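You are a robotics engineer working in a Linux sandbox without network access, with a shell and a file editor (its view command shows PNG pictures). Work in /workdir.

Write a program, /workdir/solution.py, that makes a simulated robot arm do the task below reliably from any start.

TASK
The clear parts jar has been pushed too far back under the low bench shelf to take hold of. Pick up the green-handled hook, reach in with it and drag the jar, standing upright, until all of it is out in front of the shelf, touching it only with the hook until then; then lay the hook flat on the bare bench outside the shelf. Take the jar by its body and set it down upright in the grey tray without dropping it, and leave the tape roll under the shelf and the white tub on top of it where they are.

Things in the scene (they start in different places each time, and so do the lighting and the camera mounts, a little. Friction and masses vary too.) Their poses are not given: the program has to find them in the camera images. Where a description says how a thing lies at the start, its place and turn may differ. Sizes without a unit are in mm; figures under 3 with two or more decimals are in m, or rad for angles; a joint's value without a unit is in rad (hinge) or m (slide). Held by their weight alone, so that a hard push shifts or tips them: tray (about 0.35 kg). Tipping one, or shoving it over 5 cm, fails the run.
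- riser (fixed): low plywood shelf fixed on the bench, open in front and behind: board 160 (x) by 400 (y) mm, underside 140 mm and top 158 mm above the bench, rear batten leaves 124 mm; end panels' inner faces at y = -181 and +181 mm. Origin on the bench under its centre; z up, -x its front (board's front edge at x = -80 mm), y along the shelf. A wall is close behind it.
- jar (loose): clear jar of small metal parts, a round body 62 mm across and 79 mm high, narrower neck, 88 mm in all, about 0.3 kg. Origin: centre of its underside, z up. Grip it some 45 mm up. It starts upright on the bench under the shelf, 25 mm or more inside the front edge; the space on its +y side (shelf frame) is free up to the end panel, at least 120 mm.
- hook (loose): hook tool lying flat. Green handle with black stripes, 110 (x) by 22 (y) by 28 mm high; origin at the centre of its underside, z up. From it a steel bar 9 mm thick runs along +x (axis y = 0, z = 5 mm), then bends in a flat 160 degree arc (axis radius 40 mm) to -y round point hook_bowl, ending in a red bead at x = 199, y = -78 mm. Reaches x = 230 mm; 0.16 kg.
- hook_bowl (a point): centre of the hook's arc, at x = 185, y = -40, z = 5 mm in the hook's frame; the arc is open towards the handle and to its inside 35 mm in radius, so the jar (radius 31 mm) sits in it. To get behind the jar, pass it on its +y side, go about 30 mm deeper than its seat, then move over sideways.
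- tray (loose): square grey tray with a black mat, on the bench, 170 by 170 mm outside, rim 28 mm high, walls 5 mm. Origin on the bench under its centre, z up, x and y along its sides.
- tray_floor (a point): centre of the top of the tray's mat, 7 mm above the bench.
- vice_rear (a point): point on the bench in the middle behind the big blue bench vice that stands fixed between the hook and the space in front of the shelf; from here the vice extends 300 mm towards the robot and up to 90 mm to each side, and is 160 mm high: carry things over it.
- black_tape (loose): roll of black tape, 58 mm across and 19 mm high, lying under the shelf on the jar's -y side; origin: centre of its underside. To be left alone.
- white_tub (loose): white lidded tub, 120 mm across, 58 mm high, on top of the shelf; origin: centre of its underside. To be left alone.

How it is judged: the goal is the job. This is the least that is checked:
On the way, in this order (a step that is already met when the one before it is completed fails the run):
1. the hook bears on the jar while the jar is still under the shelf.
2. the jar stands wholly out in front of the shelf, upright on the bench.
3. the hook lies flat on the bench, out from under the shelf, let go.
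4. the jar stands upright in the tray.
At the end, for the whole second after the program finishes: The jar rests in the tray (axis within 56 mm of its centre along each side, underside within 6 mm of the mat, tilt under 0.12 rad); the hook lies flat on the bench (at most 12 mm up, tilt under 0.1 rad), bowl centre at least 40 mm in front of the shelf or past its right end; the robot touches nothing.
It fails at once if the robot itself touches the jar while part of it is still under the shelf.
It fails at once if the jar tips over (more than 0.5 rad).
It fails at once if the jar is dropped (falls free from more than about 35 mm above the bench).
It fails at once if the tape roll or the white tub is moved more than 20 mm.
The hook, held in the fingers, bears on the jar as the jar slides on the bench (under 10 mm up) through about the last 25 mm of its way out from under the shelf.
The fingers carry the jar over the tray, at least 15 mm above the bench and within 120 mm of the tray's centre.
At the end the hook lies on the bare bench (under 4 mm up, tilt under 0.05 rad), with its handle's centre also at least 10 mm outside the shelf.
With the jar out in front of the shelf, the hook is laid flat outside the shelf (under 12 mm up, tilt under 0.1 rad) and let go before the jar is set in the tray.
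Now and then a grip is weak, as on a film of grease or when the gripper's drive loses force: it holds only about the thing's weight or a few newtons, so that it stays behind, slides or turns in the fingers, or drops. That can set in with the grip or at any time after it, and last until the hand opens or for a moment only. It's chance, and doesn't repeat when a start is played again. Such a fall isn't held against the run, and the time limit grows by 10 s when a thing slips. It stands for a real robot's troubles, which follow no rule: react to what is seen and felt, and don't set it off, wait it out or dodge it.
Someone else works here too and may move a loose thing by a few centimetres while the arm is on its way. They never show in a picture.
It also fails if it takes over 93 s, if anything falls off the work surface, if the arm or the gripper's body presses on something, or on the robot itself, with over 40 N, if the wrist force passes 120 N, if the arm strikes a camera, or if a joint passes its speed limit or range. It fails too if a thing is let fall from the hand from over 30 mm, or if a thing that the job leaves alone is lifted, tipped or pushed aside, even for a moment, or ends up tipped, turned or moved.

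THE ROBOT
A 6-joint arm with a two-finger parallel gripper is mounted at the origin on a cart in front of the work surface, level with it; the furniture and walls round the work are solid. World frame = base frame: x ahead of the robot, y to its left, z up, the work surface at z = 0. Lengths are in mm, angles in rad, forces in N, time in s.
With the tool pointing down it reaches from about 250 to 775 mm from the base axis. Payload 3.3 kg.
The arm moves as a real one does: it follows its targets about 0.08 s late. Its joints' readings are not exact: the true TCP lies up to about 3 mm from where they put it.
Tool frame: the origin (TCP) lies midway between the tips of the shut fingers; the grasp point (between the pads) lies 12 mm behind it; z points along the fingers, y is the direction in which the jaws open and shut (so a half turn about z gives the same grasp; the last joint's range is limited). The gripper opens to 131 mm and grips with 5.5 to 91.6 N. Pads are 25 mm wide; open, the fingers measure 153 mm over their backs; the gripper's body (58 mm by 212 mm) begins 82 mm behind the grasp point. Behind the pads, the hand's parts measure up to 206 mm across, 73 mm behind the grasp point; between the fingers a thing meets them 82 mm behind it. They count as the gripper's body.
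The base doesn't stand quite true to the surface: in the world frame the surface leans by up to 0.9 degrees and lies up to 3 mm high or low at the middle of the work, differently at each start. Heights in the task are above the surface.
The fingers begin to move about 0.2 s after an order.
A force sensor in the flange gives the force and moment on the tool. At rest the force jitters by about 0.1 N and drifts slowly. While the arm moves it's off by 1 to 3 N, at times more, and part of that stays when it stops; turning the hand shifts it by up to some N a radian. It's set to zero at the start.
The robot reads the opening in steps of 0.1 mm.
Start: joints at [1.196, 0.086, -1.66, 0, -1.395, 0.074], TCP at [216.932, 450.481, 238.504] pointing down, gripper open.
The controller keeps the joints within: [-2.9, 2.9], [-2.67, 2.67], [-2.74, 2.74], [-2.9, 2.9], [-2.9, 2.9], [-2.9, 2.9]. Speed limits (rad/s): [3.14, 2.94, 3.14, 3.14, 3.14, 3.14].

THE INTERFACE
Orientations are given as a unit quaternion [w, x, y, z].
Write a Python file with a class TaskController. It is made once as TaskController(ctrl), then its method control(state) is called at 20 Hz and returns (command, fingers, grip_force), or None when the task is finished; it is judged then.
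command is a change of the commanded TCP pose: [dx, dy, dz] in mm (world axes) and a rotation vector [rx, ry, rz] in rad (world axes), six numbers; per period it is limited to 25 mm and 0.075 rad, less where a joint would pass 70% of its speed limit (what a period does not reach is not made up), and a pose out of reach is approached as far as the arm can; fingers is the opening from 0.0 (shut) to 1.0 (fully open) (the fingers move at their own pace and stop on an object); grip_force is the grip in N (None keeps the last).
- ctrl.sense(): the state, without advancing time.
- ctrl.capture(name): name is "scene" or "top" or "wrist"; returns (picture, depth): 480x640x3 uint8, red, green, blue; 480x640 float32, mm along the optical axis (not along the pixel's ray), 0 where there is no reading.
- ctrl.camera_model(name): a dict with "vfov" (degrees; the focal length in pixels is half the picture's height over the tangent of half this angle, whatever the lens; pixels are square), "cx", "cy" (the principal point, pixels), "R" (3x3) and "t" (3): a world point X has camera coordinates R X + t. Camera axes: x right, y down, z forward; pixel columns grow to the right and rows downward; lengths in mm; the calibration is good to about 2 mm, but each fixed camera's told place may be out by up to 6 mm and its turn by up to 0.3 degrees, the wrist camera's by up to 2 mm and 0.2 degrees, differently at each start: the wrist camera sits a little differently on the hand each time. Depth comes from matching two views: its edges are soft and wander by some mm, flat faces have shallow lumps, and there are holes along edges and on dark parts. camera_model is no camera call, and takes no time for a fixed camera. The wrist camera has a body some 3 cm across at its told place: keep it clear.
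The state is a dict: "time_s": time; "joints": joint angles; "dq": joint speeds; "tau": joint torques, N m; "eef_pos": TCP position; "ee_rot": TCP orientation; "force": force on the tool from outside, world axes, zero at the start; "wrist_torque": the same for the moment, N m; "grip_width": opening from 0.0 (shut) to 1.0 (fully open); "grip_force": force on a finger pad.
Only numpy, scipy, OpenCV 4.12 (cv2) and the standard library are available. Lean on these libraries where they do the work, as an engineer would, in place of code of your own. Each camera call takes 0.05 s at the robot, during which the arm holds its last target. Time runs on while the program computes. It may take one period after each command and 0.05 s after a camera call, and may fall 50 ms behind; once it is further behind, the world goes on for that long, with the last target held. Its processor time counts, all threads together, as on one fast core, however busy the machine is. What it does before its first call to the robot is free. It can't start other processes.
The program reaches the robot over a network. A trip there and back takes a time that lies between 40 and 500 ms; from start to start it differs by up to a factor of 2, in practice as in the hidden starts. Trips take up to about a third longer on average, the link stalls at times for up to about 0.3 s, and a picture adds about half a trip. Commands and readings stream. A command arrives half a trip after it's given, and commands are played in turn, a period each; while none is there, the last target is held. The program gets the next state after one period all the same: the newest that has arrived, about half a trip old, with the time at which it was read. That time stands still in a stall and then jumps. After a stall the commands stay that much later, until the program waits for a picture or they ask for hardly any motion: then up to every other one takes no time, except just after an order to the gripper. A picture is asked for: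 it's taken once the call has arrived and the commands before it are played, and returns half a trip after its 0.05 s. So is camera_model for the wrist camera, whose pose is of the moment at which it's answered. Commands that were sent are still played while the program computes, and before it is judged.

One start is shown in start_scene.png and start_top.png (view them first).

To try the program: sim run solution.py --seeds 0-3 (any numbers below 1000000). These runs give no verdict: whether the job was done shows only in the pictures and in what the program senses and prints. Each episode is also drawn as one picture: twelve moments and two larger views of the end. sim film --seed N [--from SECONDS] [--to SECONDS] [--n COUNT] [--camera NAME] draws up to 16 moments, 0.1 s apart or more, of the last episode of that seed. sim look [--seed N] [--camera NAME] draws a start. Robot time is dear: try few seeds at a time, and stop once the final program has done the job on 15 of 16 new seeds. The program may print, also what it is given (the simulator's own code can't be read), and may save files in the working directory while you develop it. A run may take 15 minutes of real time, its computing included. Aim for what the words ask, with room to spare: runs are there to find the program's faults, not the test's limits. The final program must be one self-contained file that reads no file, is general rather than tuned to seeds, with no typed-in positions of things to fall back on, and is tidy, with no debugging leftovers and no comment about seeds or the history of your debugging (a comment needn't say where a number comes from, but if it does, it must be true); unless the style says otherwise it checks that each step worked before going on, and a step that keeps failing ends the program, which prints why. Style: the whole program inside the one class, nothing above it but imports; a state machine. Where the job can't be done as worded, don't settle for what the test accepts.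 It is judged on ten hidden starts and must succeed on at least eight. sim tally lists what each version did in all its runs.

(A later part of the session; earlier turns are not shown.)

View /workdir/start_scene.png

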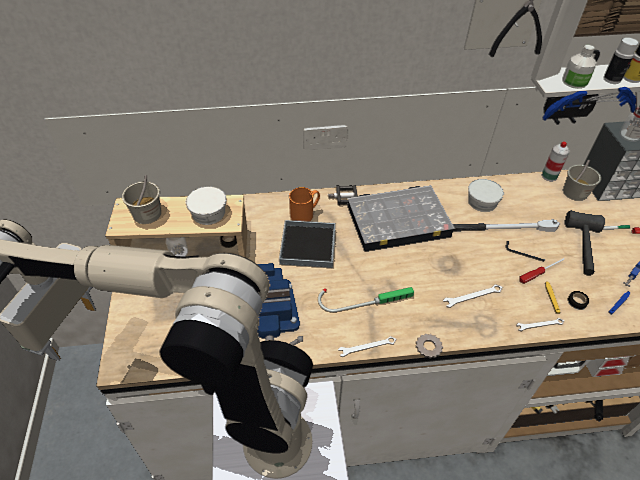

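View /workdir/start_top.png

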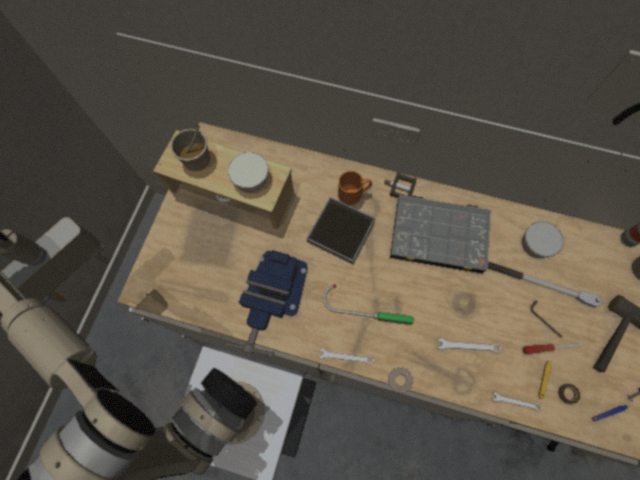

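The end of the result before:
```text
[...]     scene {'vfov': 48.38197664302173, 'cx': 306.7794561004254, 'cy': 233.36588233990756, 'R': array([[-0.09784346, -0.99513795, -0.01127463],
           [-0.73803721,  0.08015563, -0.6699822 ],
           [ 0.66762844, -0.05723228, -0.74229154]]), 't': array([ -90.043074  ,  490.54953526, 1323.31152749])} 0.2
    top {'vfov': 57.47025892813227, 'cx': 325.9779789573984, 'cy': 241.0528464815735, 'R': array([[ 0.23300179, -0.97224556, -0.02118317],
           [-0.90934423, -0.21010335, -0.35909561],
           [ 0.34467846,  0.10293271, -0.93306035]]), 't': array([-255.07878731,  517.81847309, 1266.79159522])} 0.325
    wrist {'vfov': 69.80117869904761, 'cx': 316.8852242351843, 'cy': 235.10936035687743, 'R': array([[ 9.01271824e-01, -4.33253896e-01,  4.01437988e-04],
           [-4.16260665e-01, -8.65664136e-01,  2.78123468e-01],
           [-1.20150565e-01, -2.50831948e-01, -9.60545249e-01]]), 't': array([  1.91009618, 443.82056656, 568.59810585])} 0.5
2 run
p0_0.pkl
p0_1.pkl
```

```bash
cd /workdir; cat > u.py <<'E'
import numpy as np, cv2, pickle
from scipy.spatial.transform import Rotation as Rot
def cloud(dep,m):
    f=240/np.tan(np.radians(m['vfov'])/2)
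    v,u=np.mgrid[:480,:640]
    P=np.stack([(u-m['cx'])/f*dep,(v-m['cy'])/f*dep,dep],-1)
    return (P-m['t'])@m['R']
def ortho(img,dep,m,x0=100,x1=900,y0=-600,y1=700,s=2.,zl=(-20,200)):
    P=cloud(dep,m); ok=dep>0
    P=P[ok]; c=img[ok]; o=np.argsort(P[:,2]); P=P[o]; c=c[o]
    H,W=int((x1-x0)/s),int((y1-y0)/s)
    A=np.zeros((H,W,3),np.uint8); Z=A.copy()
    r=((x1-P[:,0])/s).astype(int); q=((y1-P[:,1])/s).astype(int)
    k=(r>=0)&(r<H-1)&(q>=0)&(q<W-1)&(P[:,2]<300)
    zc=cv2.applyColorMap(np.clip((P[:,2]-zl[0])/(zl[1]-zl[0])*255,0,255).astype(np.uint8)[:,None],cv2.COLORMAP_TURBO)[:,0]
    for a in (0,1):
      for b in (0,1):
        A[r[k]+a,q[k]+b]=c[k][:,::-1]; Z[r[k]+a,q[k]+b]=zc[k]
    for I in (A,Z):
      for x in range(int(np.ceil(x0/100))*100,x1,100): cv2.putText(I,str(x),(0,int((x1-x)/s)),0,.4,(255,255,255)); I[min(H-1,int((x1-x)/s)),::6]=255
      for y in range(int(np.ceil(y0/100))*100,y1,100): cv2.putText(I,str(y),(int((y1-y)/s),10),0,.4,(255,255,255)); I[::6,min(W-1,int((y1-y)/s))]=255
    return A,Z
def zimg(dep,m,zl=(-20,200)):
    z=cloud(dep,m)[...,2]
    I=cv2.applyColorMap(np.clip((z-zl[0])/(zl[1]-zl[0])*255,0,255).astype(np.uint8),cv2.COLORMAP_TURBO); I[dep==0]=0
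    return I
E
python3 -c "
from u import *
d=pickle.load(open('d/p0_0.pkl','rb'))
rows=[np.hstack(ortho(*d[n])) for n in ['scene','top']]
rows.append(cv2.resize(np.hstack([zimg(*d[n][1:]) for n in ['scene','top']]),(1300,480)))
cv2.imwrite('m.png',np.vstack(rows))
for n in ['scene','top','wrist']:
  m=d[n][2]; print(n,-m['R'].T@m['t'])
q=d['st']['ee_rot'];R=Rot.from_quat(q,scalar_first=True).as_matrix();print(R)
print(R.T@(-m['R'].T@m['t']-d['st']['eef_pos']), R.T@m['R'].T)
w=d['wrist'][1];print(w[400,320],w[w>0].min(),w[300,190])
"
```

View /workdir/m.png

```text
scene [-530.24672355  -53.18945939 1309.92720946]
top [  93.67327937 -269.59812105 1362.53597178]
wrist [251.34091215 527.6496742  422.72652737]
[[ 4.33896871e-01  9.00962438e-01 -4.37465831e-04]
 [ 9.00962086e-01 -4.33897089e-01 -7.97558054e-04]
 [-9.08384999e-04 -4.80821832e-05 -9.99999586e-01]]
[  84.51662959   -2.45675322 -184.73097061] [[ 7.13325718e-04 -9.60797408e-01 -2.77250485e-01]
 [ 9.99999644e-01  5.60552159e-04  6.30290701e-04]
 [-4.50168315e-04 -2.77250836e-01  9.60797466e-01]]
79.89066 59.069546 172.29587
```

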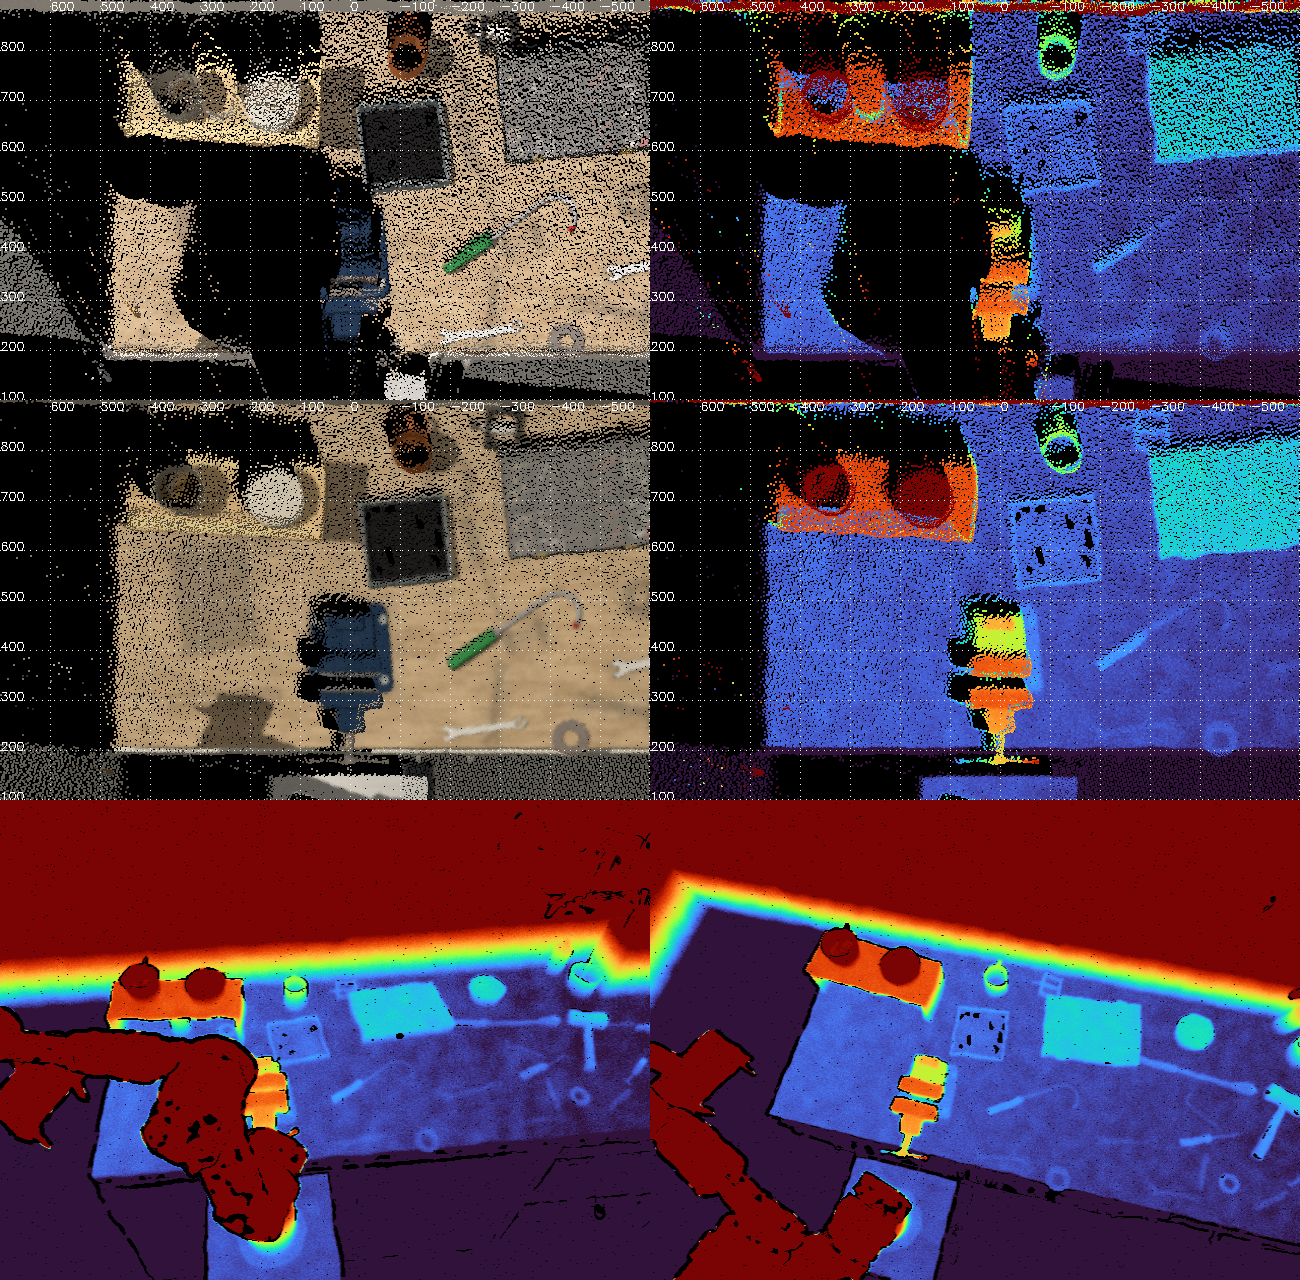

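```bash
cd /workdir; rm pics/*; for s in $(seq 5 24); do sim look --seed $s --camera top; done >l.txt; python3 -c "
import cv2,numpy as np
im=[cv2.imread(l.split()[1])[70:400,90:490] for l in open('l.txt')]
cv2.imwrite('m.png',np.vstack([np.hstack(im[5*k:5*k+5]) for k in range(4)]))"
```

View /workdir/m.png

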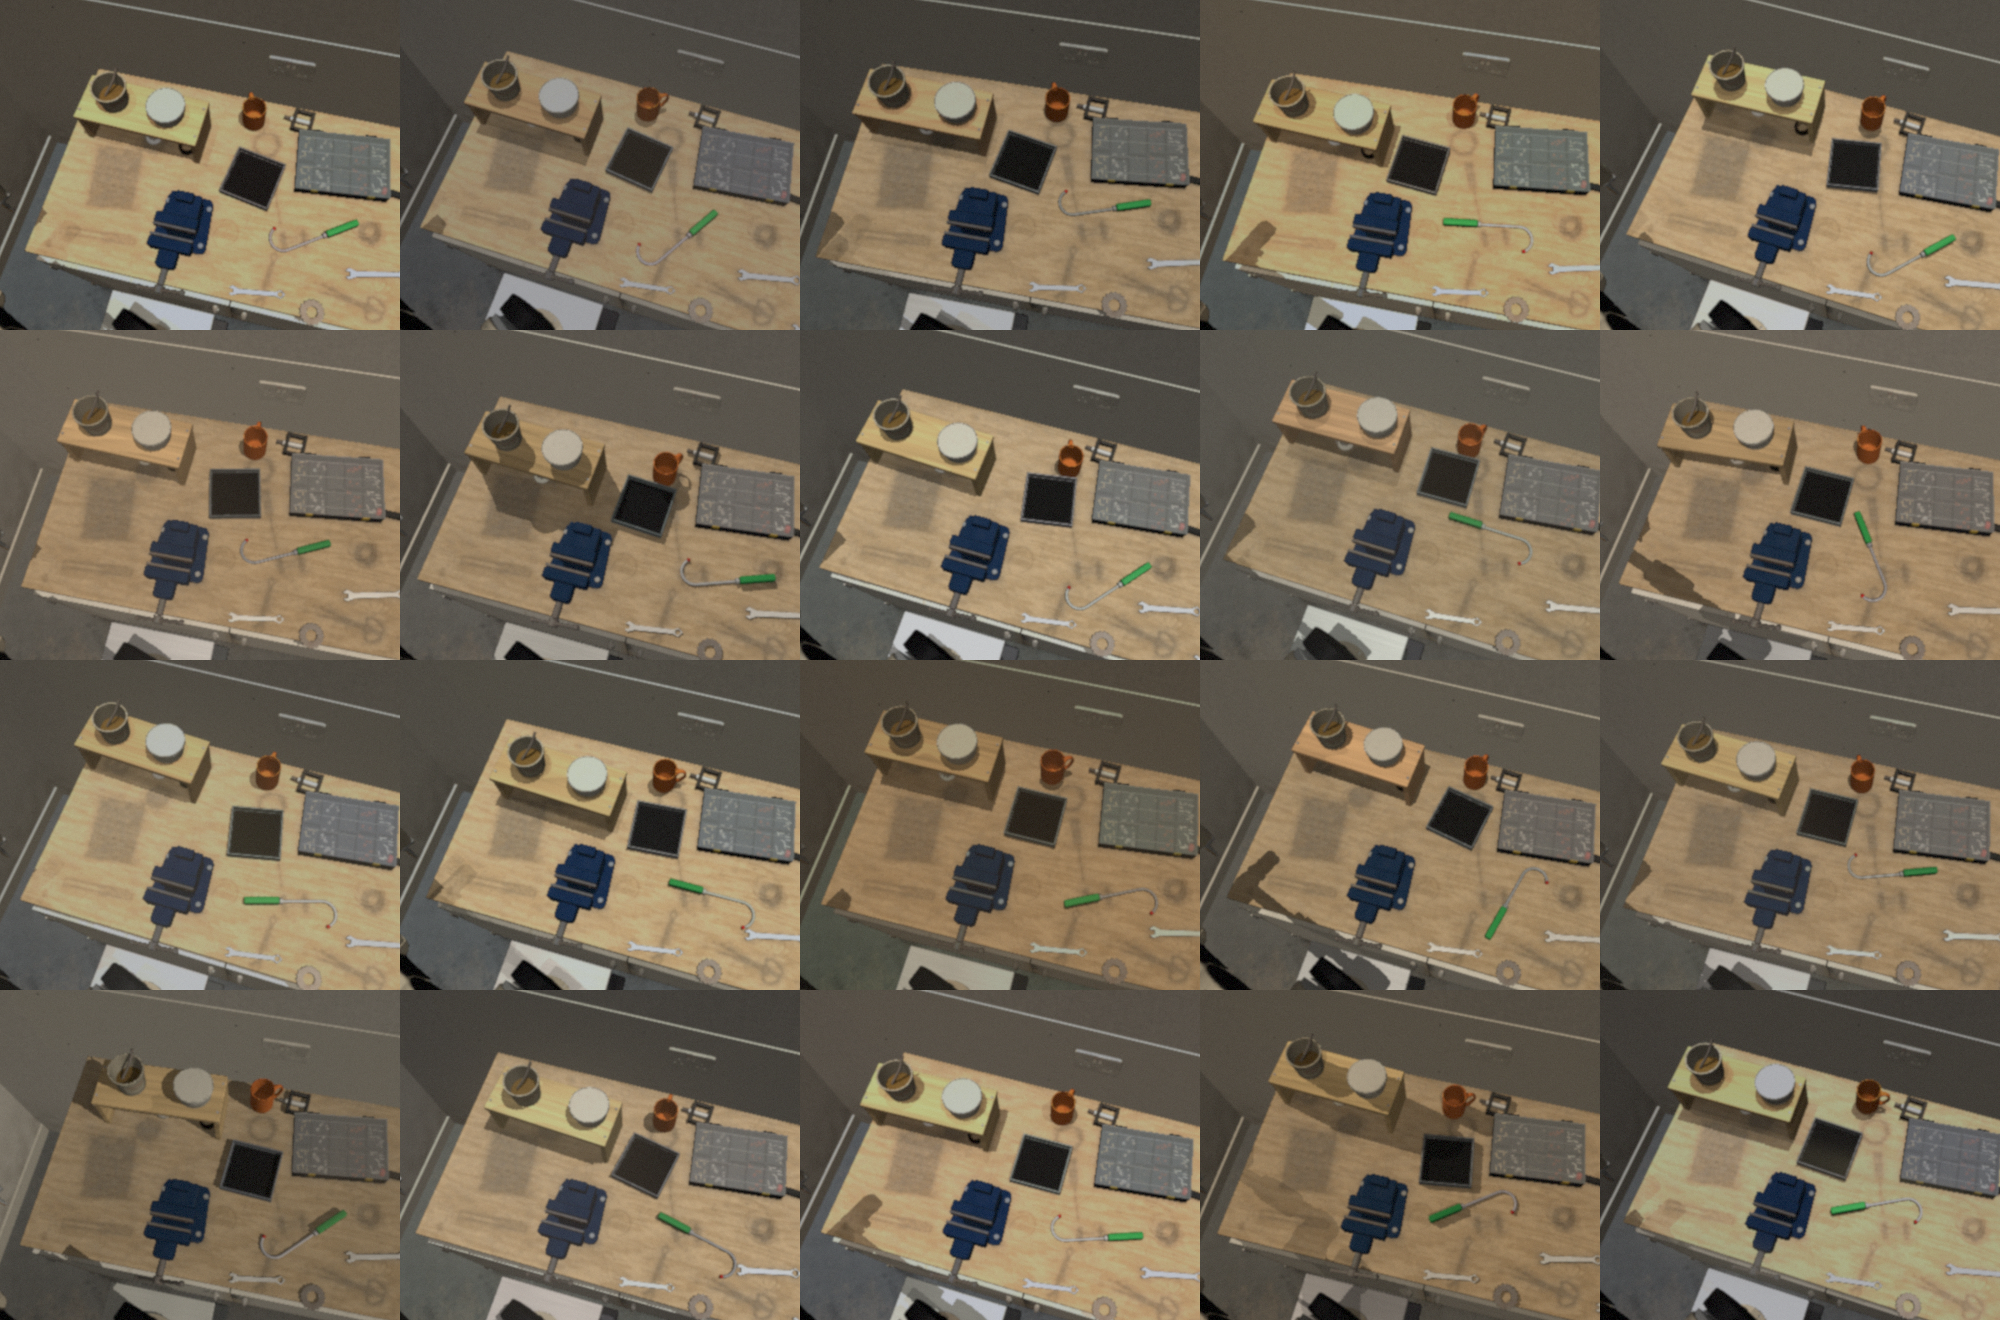

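```bash
cd /workdir; cat > probe1.py <<'E'
import numpy as np, pickle, time, os
from scipy.spatial.transform import Rotation as Rot
def ori(yaw,tilt): return Rot.from_euler('ZY',[yaw,-tilt])*Rot.from_euler('x',np.pi)
class TaskController:
    def __init__(s, ctrl):
        s.c=ctrl; s.g=s.run(); s.log=[]; s.pics=[]; s.f=1.
    def control(s, st):
        s.st=st
        c=next(s.g,None)
        if c is None:
            pickle.dump((s.log,s.pics),open(f'/workdir/d/p1_{int(abs(s.pics[0][3]["t"][0])*1000)}.pkl','wb')); return None
        s.log.append((st,s.p.copy(),s.r.as_quat()))
        return c,s.f,40.
    def cap(s,n):
        a=s.c.capture(n); st=s.c.sense(); s.pics.append((n,*a,s.c.camera_model(n),st))
        print(n,st['time_s'],st['joints'].round(2),(st['eef_pos']-s.p).round(1),st['force'].round(1))
    def mv(s,p,r,v=350):
        p=np.array(p,float);p0=s.p;r0=s.r;w=(r*r0.inv()).as_rotvec()
        n=int(max(np.linalg.norm(p-p0)/v,np.linalg.norm(w)/1.3,.3)*1.57*20)+1
        for i in range(1,n+1):
            a=.5-.5*np.cos(np.pi*i/n); q=p0+a*(p-p0); rr=Rot.from_rotvec(a*w)*r0
            c=np.r_[q-s.p,(rr*s.r.inv()).as_rotvec()]; s.p=q;s.r=rr
            yield c
        for i in range(5): yield np.zeros(6)
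    def run(s):
        s.p=s.st['eef_pos'].copy(); s.r=Rot.from_quat(s.st['ee_rot'],scalar_first=True)
        s.cap('top'); s.cap('scene')
        yield from s.mv([400,360,60],ori(0,.78)); s.cap('wrist'); s.cap('top')
        yield from s.mv([330,280,60],ori(0,.78)); s.cap('wrist'); s.cap('scene')
        yield from s.mv([480,250,220],ori(0,.25)); s.cap('wrist')
        yield from s.mv([600,-100,220],ori(0,.25)); s.cap('wrist')
        s.f=.5
        yield from s.mv([420,-280,190],ori(-1.,0)); s.cap('wrist'); s.cap('scene')
E
sim run probe1.py --seeds 20-22; ls d pics
```

```text
seed 20: ran (10.57 s)
  peaks (forces smoothed over 0.04 s; joint_speed as a share of its limit): {'wrist_N': 3.8, 'joint_speed': 0.7}; upsets: ['hook was moved 26 mm at 8.5 s']
  printed:
    top 0.1083 [ 1.2   0.09 -1.66  0.   -1.4   0.07] [-0.  0.  0.] [ 0.1 -0.1  0.1]
    scene 0.2417 [ 1.2   0.09 -1.66  0.   -1.4   0.07] [-0.  0. -0.] [-0.  -0.1  0.1]
    wrist 2.4167 [ 1.17  0.18 -2.32 -1.26 -0.73  2.17] [-2.9  2.6  4.7] [ 1.5 -0.9  1.7]
    top 2.625 [ 1.17  0.18 -2.32 -1.26 -0.73  2.17] [-2.9  1.9  3.8] [ 0.9 -0.7  1.5]
    wrist 3.5167 [ 1.29 -0.05 -2.58 -1.2  -0.8   2.23] [-2.4  0.2  3. ] [ 1.8 -1.2  1.6]
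    scene 3.7083 [ 1.29 -0.05 -2.57 -1.2  -0.8   2.23] [-2.7  1.1  3.2] [ 1.9 -1.3  1.6]
    wrist 5.1083 [ 0.69 -0.03 -1.9  -0.21 -1.06  0.75] [-17.2   5.2 -12.9] [ 2.8 -0.9  0.7]
    wrist 7.3583 [-0.12  0.09 -1.74  0.04 -1.02 -0.16] [-16.8   4.4 -11.9] [ 2.7 -0.8  0.6]
    wrist 9.0667 [-0.51  0.06 -1.82 -0.02 -1.22  0.48] [-16.9   3.7 -12. ] [ 4.3 -4.2  0.2]
    scene 9.2417 [-0.51  0.06 -1.82 -0.02 -1.22  0.48] [-16.9   3.6 -12. ] [ 4.6 -4.2  0.2]
seed 21: ran (10.17 s)
  peaks (forces smoothed over 0.04 s; joint_speed as a share of its limit): {'wrist_N': 3.01, 'joint_speed': 0.7}
  printed:
    top 0.0917 [ 1.2   0.09 -1.66  0.   -1.4   0.07] [-0. -0. -0.] [ 0. -0.  0.]
    scene 0.2 [ 1.2   0.09 -1.66  0.   -1.4   0.07] [-0. -0. -0.] [-0.  -0.  -0.3]
    wrist 2.2833 [ 1.17  0.18 -2.32 -1.26 -0.73  2.17] [-3.1  3.9  4.9] [ 0.9 -1.   1.4]
    top 2.4583 [ 1.17  0.18 -2.32 -1.26 -0.73  2.17] [-2.9  2.8  4.7] [ 1.  -0.6  0.9]
    wrist 3.325 [ 1.29 -0.05 -2.58 -1.2  -0.8   2.23] [-2.3  0.3  3.1] [ 1.2 -1.1  1. ]
    scene 3.5 [ 1.29 -0.05 -2.57 -1.2  -0.8   2.23] [-2.6  0.9  3.2] [ 1.  -1.   0.8]
    wrist 4.875 [ 0.69 -0.03 -1.9  -0.21 -1.06  0.75] [-17.2   5.1 -12.9] [ 0.6 -0.3 -0.1]
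    wrist 6.9917 [-0.12  0.09 -1.74  0.04 -1.02 -0.16] [-17.3   3.2 -11.7] [ 0.1 -0.5  0. ]
    wrist 8.6917 [-0.51  0.06 -1.82 -0.02 -1.22  0.48] [-16.6   4.2 -12. ] [ 0.2 -1.1 -0.2]
    scene 8.8583 [-0.51  0.06 -1.82 -0.02 -1.22  0.48] [-16.6   3.9 -11.9] [ 0.1 -1.4 -0. ]
seed 22: ran (10.56 s)
  peaks (forces smoothed over 0.04 s; joint_speed as a share of its limit): {'wrist_N': 4.33, 'joint_speed': 0.7}
  printed:
    top 0.0917 [ 1.2   0.09 -1.66  0.   -1.4   0.07] [0. 0. 0.] [-0.  -0.   0.1]
    scene 0.2083 [ 1.2   0.09 -1.66  0.   -1.4   0.07] [0. 0. 0.] [-0.1  0.2  0.1]
    wrist 2.2417 [ 1.17  0.18 -2.32 -1.26 -0.73  2.17] [-3.2  3.1  4.6] [ 0.2  1.4 -0.6]
    top 2.4 [ 1.17  0.18 -2.32 -1.26 -0.73  2.17] [-2.9  2.5  4.6] [ 0.2  1.2 -0.2]
    wrist 3.2833 [ 1.29 -0.05 -2.58 -1.2  -0.8   2.23] [-2.3  0.3  3.1] [ 0.7  1.  -0.4]
    scene 3.4417 [ 1.29 -0.05 -2.57 -1.2  -0.8   2.23] [-2.7  1.   3.2] [ 0.4  0.9 -0.7]
    wrist 5.0667 [ 0.69 -0.03 -1.9  -0.21 -1.06  0.75] [-16.9   4.4 -12. ] [ 0.2  1.4 -0.2]
    wrist 7.2417 [-0.12  0.09 -1.74  0.04 -1.02 -0.16] [-17.    4.2 -12. ] [-0.1  1.4 -0.1]
    wrist 9.0667 [-0.51  0.06 -1.82 -0.02 -1.22  0.48] [-16.9   3.7 -12.2] [1.  1.9 0.2]
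    scene 9.2417 [-0.51  0.06 -1.82 -0.02 -1.22  0.48] [-16.9   3.6 -12.1] [0.8 2.1 0.2]
seed 20 drawn, picture: /workdir/pics/film_5_20.png
seed 21 drawn, picture: /workdir/pics/film_5_21.png
seed 22 drawn, picture: /workdir/pics/film_5_22.png
3 run
d:
p0_0.pkl
p0_1.pkl
p1_255570.pkl
p1_283672.pkl
p1_287992.pkl

pics:
film_5_20.png
film_5_21.png
film_5_22.png
look_13.png
look_14.png
look_15.png
look_16.png
look_17.png
look_18.png
look_19.png
look_20.png
look_21.png
look_22.png
look_23.png
look_24.png
look_25.png
look_26.png
look_27.png
look_28.png
look_29.png
look_30.png
look_31.png
look_32.png
```

```bash
cd /workdir; python3 -c "
from u import *
import glob
rows=[]
for f in sorted(glob.glob('d/p1*')):
  log,p=pickle.load(open(f,'rb'))
  w=[x for x in p if x[0]=='wrist']
  rows.append(np.hstack([x[1][...,::-1] for x in w])); rows.append(np.hstack([zimg(x[2],x[3]) for x in w]))
cv2.imwrite('m.png',cv2.resize(np.vstack(rows[:4]),None,fx=.625,fy=.625,interpolation=cv2.INTER_AREA))
"
```

View /workdir/m.png

View /workdir/pics/film_5_20.png

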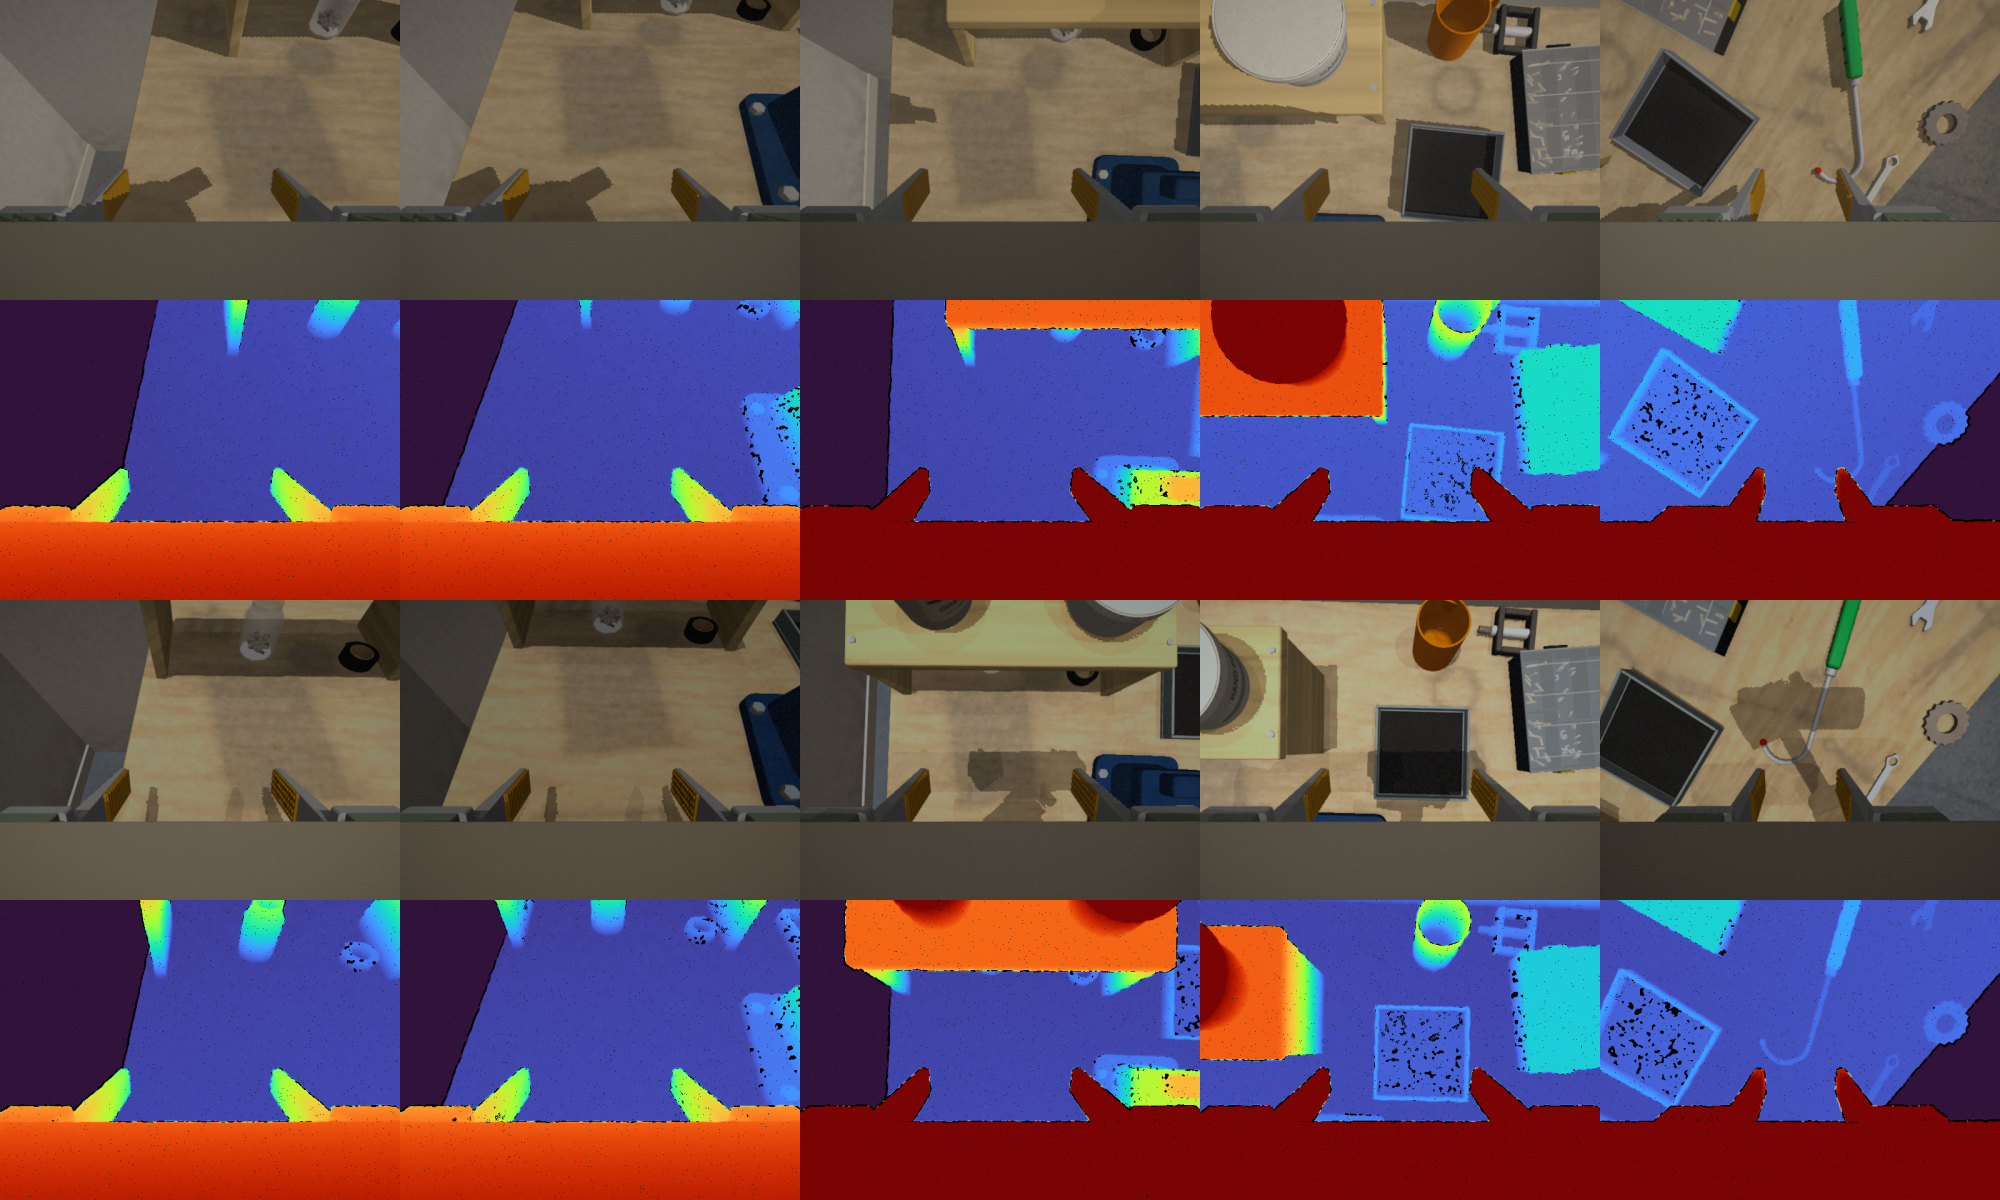

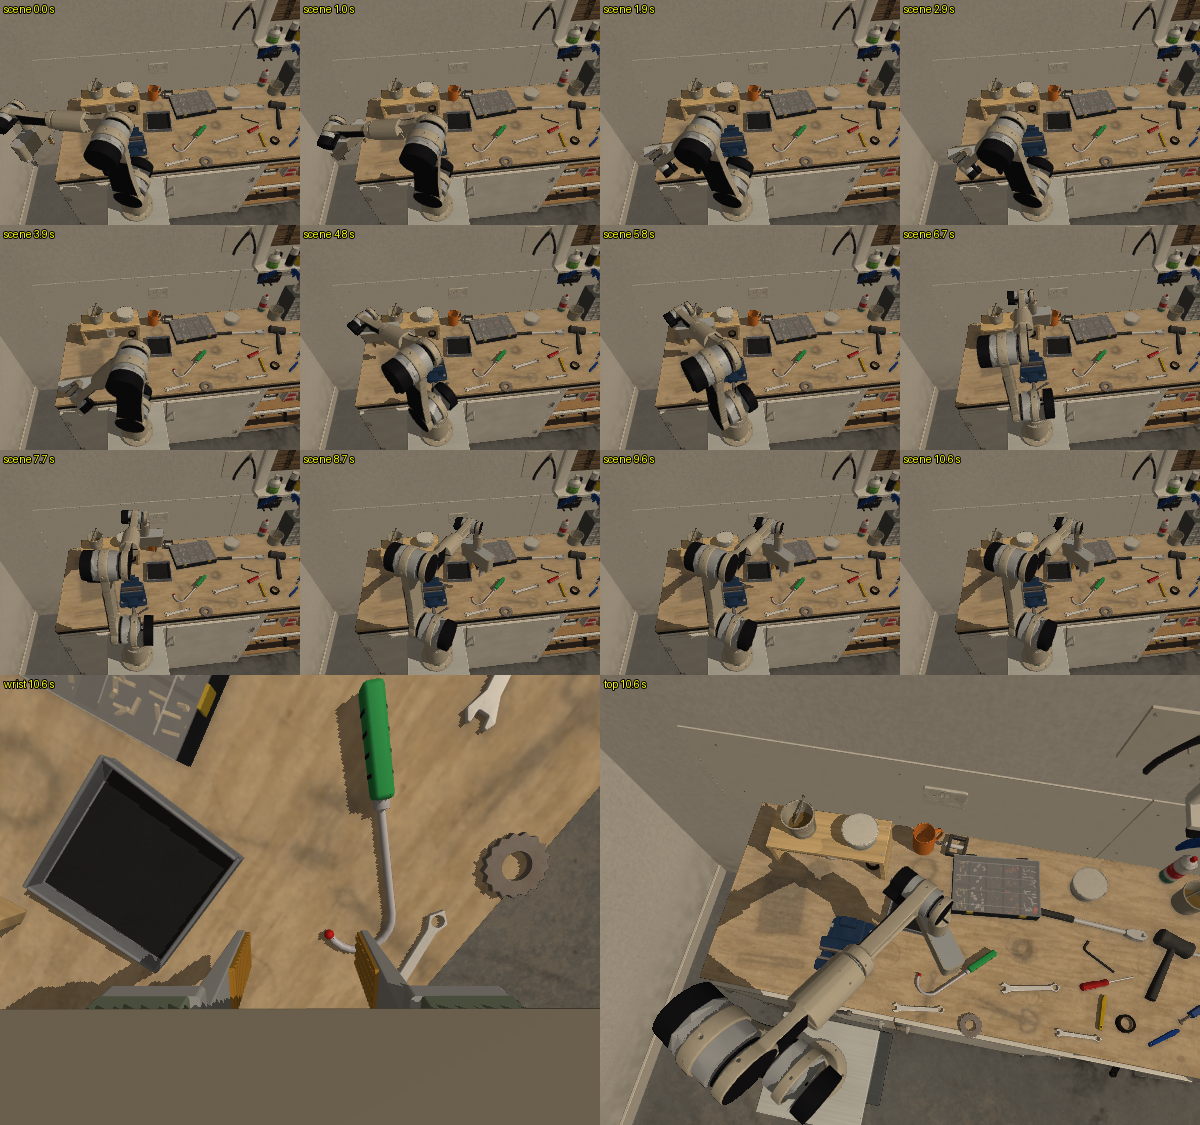

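```bash
cd /workdir; cat > kin.py <<'E'
from u import *
import glob
from scipy.optimize import least_squares
Q=[];P=[];R=[]
for f in glob.glob('d/p1*'):
  log,p=pickle.load(open(f,'rb'))
  for st,_,_ in log[::3]: Q.append(st['joints']);P.append(st['eef_pos']);R.append(st['ee_rot'])
Q=np.array(Q);P=np.array(P);R=Rot.from_quat(R,scalar_first=True)
import itertools
for sg in itertools.product([1,-1],repeat=5):
  ax=np.array([[0,0,1],[0,sg[0],0],[0,sg[1],0],[0,0,sg[2]],[0,sg[3],0],[0,0,sg[4]]],float)
  r=Rot.identity(len(Q));rs=[]
  for i in range(6): r=r*Rot.from_rotvec(Q[:,i:i+1]*ax[i]); rs.append(r.as_matrix())
  off=r.inv()*R; e=(off*off.mean().inv()).magnitude().max()
  if e<.05:
    print(sg,e,off.mean().as_matrix().round(3))
    cols=[(-1,2),(0,0),(0,1),(1,0),(1,2),(2,0),(2,1),(2,2),(3,0),(3,1),(4,0),(4,2),(5,0),(5,1)]
    A=np.stack([ (np.tile(np.eye(3),(len(Q),1,1)) if i<0 else rs[i])[:,:,k].ravel() for i,k in cols],1)
    x=np.linalg.lstsq(A,P.ravel(),rcond=None)[0]; print(dict(zip(cols,x.round(2))),abs(A@x-P.ravel()).max())
log,p=pickle.load(open(f,'rb'))
for st,pp,q in log[:70]: print(st['time_s'],(st['eef_pos']-pp).round(1),st['force'].round(1),st['wrist_torque'].round(2))
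for st,pp,q in log[-40:-20]: print(st['time_s'],st['grip_width'],st['grip_force'])
E
python3 kin.py
```

```text
(1, -1, 1, -1, 1) 5.917428307877002e-16 [[-1. -0.  0.]
 [ 0. -1. -0.]
 [ 0.  0.  1.]]
{(-1, 2): np.float64(278.99), (0, 0): np.float64(0.0), (0, 1): np.float64(6.74), (1, 0): np.float64(0.0), (1, 2): np.float64(391.76), (2, 0): np.float64(-0.0), (2, 1): np.float64(6.74), (2, 2): np.float64(472.2), (3, 0): np.float64(-0.0), (3, 1): np.float64(-50.44), (4, 0): np.float64(0.0), (4, 2): np.float64(348.3), (5, 0): np.float64(-0.0), (5, 1): np.float64(-0.0)} 5.684341886080801e-13
0.0 [-0.4  0.2  0.4] [0. 0. 0.] [-0.    0.   -0.01]
0.2583 [-1.7  0.8  1.6] [-0.1 -0.1  0.1] [0.   0.   0.01]
0.3167 [-3.7  1.8  3.6] [-0.1 -0.1 -0.1] [0.   0.01 0.  ]
0.3667 [-6.5  3.3  6.4] [-0.5 -1.1 -0.2] [-0.06  0.03 -0.  ]
0.4167 [-9.4  5.8  9.6] [-0.8 -0.   0.8] [0.05 0.05 0.02]
0.4667 [-11.8   8.4  12.4] [0.2 0.4 0.9] [0.07 0.04 0.02]
0.5167 [-14.3   9.8  14.7] [0.7 0.4 1.4] [0.06 0.06 0.01]
0.5583 [-17.6  11.   17.4] [ 1.4 -0.1  0.8] [0.02 0.07 0.01]
0.6167 [-19.5  11.6  18.9] [0.3 1.9 0.8] [-0.01  0.09  0.01]
0.6583 [-22.5  12.9  21.8] [-0.2  0.1  0.8] [-0.01  0.12  0.02]
0.7167 [-23.5  13.5  23. ] [-0.1 -0.  -0.4] [-0.03  0.13  0.02]
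0.7583 [-26.2  14.8  25.8] [-1.5  0.7  0.4] [-0.06  0.15  0.02]
0.8083 [-27.7  15.5  27.4] [-1.1  1.1 -0.5] [-0.09  0.19  0.01]
0.8583 [-28.9  16.   28.8] [-2.  -0.2 -0.5] [-0.08  0.24  0.02]
0.9167 [-28.2  15.6  28.7] [-0.8 -0.1 -0.5] [-0.1   0.27  0.  ]
0.9583 [-29.7  16.2  30.9] [-1.4  0.3 -0.9] [-0.12  0.31  0.03]
1.0167 [-28.1  15.1  30.2] [ 0.6  0.1 -1.7] [-0.15  0.34  0.01]
1.0667 [-27.9  14.8  30.5] [-2.  -0.  -2.3] [-0.15  0.39  0.03]
1.1083 [-29.1  15.2  31.9] [0.3 0.8 0.3] [-0.14  0.43  0.04]
1.1667 [-27.2  14.1  30.5] [ 1.6 -0.5 -1.6] [-0.23  0.55  0.  ]
1.2167 [-26.6  13.9  31.1] [ 1.3  0.6 -0.3] [-0.17  0.53  0.01]
1.2667 [-26.   13.7  31.6] [1.  2.5 0.5] [-0.17  0.58  0.02]
1.3083 [-26.8  14.1  32.7] [0.6 1.5 0.2] [-0.2   0.61 -0.  ]
1.3667 [-25.2  13.5  31. ] [ 1.   2.3 -1. ] [-0.16  0.64  0.01]
1.4167 [-24.9  13.8  30.1] [-0.1  2.8 -1.1] [-0.15  0.73  0.02]
1.4667 [-24.2  13.8  28.9] [ 0.1  1.7 -0.6] [-0.13  0.77  0.02]
1.5083 [-23.7  13.8  28.2] [0.7 0.2 0.3] [-0.11  0.78  0.02]
1.5667 [-20.6  12.4  24.9] [-0.1 -0.  -0.1] [-0.1   0.81  0.03]
1.6167 [-18.4  11.2  22.2] [ 1.2  1.2 -0.6] [-0.15  0.81 -0.02]
1.6583 [-17.1  10.8  20.1] [ 0.4  1.8 -1.4] [-0.09  0.83 -0.01]
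1.7083 [-14.9  10.5  16.7] [0.6 2.4 0.2] [-0.07  0.89  0.03]
1.7667 [-11.8   9.4  12.7] [ 0.8  1.1 -1.2] [-0.04  0.9   0.01]
1.8083 [-9.5  8.2 10.3] [-0.3  2.3 -0.8] [-0.06  0.91  0.02]
1.8583 [-7.   6.9  7.6] [ 0.1  1.3 -0.9] [-0.04  0.91 -0.01]
1.9167 [-5.1  5.9  5.4] [ 0.8  1.7 -0.7] [-0.04  0.92  0.02]
1.9667 [-4.3  5.4  4.5] [ 0.5  1.9 -1. ] [-0.03  0.93  0.01]
2.0083 [-4.   5.   4.4] [-0.   1.5 -0.7] [-0.04  0.93  0.04]
2.0667 [-3.7  4.5  4.6] [ 0.5  1.5 -0.5] [-0.03  0.9   0.03]
2.1167 [-1.8  6.1  4.7] [0.5 1.4 0.1] [-0.02  0.89  0.03]
2.45 [ 3.8 10.   4.6] [ 0.2  1.5 -0.2] [-0.02  0.9   0.03]
2.5083 [11.5 18.5  4.4] [0.9 2.1 0.9] [0.05 0.82 0.1 ]
2.5583 [20.5 27.6  3.2] [1.5 3.7 0.3] [0.09 0.82 0.13]
2.6083 [28.6 35.1  1.8] [ 1.7  3.4 -1. ] [0.11 0.8  0.14]
2.6583 [33.6 39.6  0.8] [ 2.7  2.6 -1.9] [0.09 0.83 0.1 ]
2.7 [36.4 42.3  0.6] [ 2.4  2.6 -2.3] [0.06 0.86 0.09]
2.75 [34.  39.2  0.6] [ 1.9  1.  -1.5] [0.02 0.89 0.06]
2.8083 [26.  29.7  0.9] [-0.4  1.8 -0.2] [-0.05  0.94 -0.01]
2.85 [18.9 21.3  1.1] [ 0.3  0.4 -0.5] [-0.09  0.99 -0.05]
2.8917 [11.1 12.3  1.4] [-1.   0.4 -0.8] [-0.12  1.   -0.08]
2.9583 [2.1 2.2 2.1] [-2.1 -0.2  0.2] [-0.16  1.04 -0.11]
3.0 [-1.  -0.8  2.5] [-1.6 -0.8 -0.5] [-0.16  1.02 -0.11]
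3.0583 [-2.3 -1.   3.2] [0.5 2.4 1. ] [0.06 0.8  0.09]
3.1083 [-2.4 -0.8  3.2] [ 0.7  1.  -0.6] [-0.05  0.92  0.01]
3.15 [-3.3 -0.4  2.2] [ 0.5  0.9 -0.5] [-0.04  0.93 -0.01]
3.5 [-6.4  1.9 -0.7] [ 0.4  1.1 -0.3] [-0.03  0.9   0.01]
3.55 [-11.    2.8  -5.5] [ 0.6  0.6 -0.5] [-0.01  0.89 -0.  ]
3.6083 [-17.1   3.5 -12.2] [-0.7  1.3 -1. ] [0.04 1.06 0.06]
3.65 [-23.6   3.5 -19.7] [-0.8  0.6 -1.5] [-0.02  1.05  0.  ]
3.7083 [-29.3   3.4 -26.6] [-0.8  0.6 -3.4] [-0.03  1.08  0.01]
3.75 [-35.5   4.2 -33.5] [-0.6  1.8 -3.1] [-0.    1.06  0.02]
3.8 [-40.1   5.  -38.3] [-1.1  0.4 -2.7] [0.   0.98 0.02]
3.85 [-43.9   6.  -41.7] [-0.9  1.4 -0.2] [-0.    0.87  0.02]
3.9 [-47.3   7.3 -44.5] [-0.7  3.3 -0.4] [-0.    0.82  0.01]
3.9583 [-49.1   8.9 -45.7] [1.1 1.9 1.2] [-0.05  0.74 -0.02]
4.0 [-53.4  11.3 -50.1] [1.  1.9 0.6] [0.06 0.75 0.06]
4.0417 [-56.9  12.3 -53.9] [ 0.9  2.8 -0.9] [0.04 0.75 0.06]
4.1083 [-54.5  11.7 -50.6] [ 0.4 -0.1  0.4] [0.   0.7  0.02]
4.1583 [-53.5  11.5 -48.8] [0.3 0.6 0.3] [-0.    0.66  0.02]
4.2 [-52.4  11.5 -47.2] [-0.9  0.6 -0. ] [-0.03  0.59  0.  ]
4.25 [-47.8  11.3 -41.9] [ 0.5  0.4 -0.5] [-0.02  0.5   0.01]
6.5583 0.9998932764140877 0.0
6.6 0.9998932764140877 0.0
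6.65 0.9998932764140877 0.0
6.7 0.9998932764140877 0.0
6.75 0.9998932764140877 0.0
6.8083 0.9998932764140877 0.0
6.85 0.9998932764140877 0.0
6.9083 0.9998932764140877 0.0
6.95 0.9998932764140877 0.0
7.0083 0.9998932764140877 0.0
7.0583 0.9998932764140877 0.0
7.4833 0.9998932764140877 0.0
7.5417 0.9998932764140877 0.0
7.5833 0.9998932764140877 0.0
7.6333 0.9998932764140877 0.0
7.6917 0.9979722518676628 0.0
7.7333 0.9614727854855923 0.0
7.7917 0.8759871931696905 0.0
7.8417 0.7924226254002135 0.0
7.8833 0.7194236926360726 0.0
```

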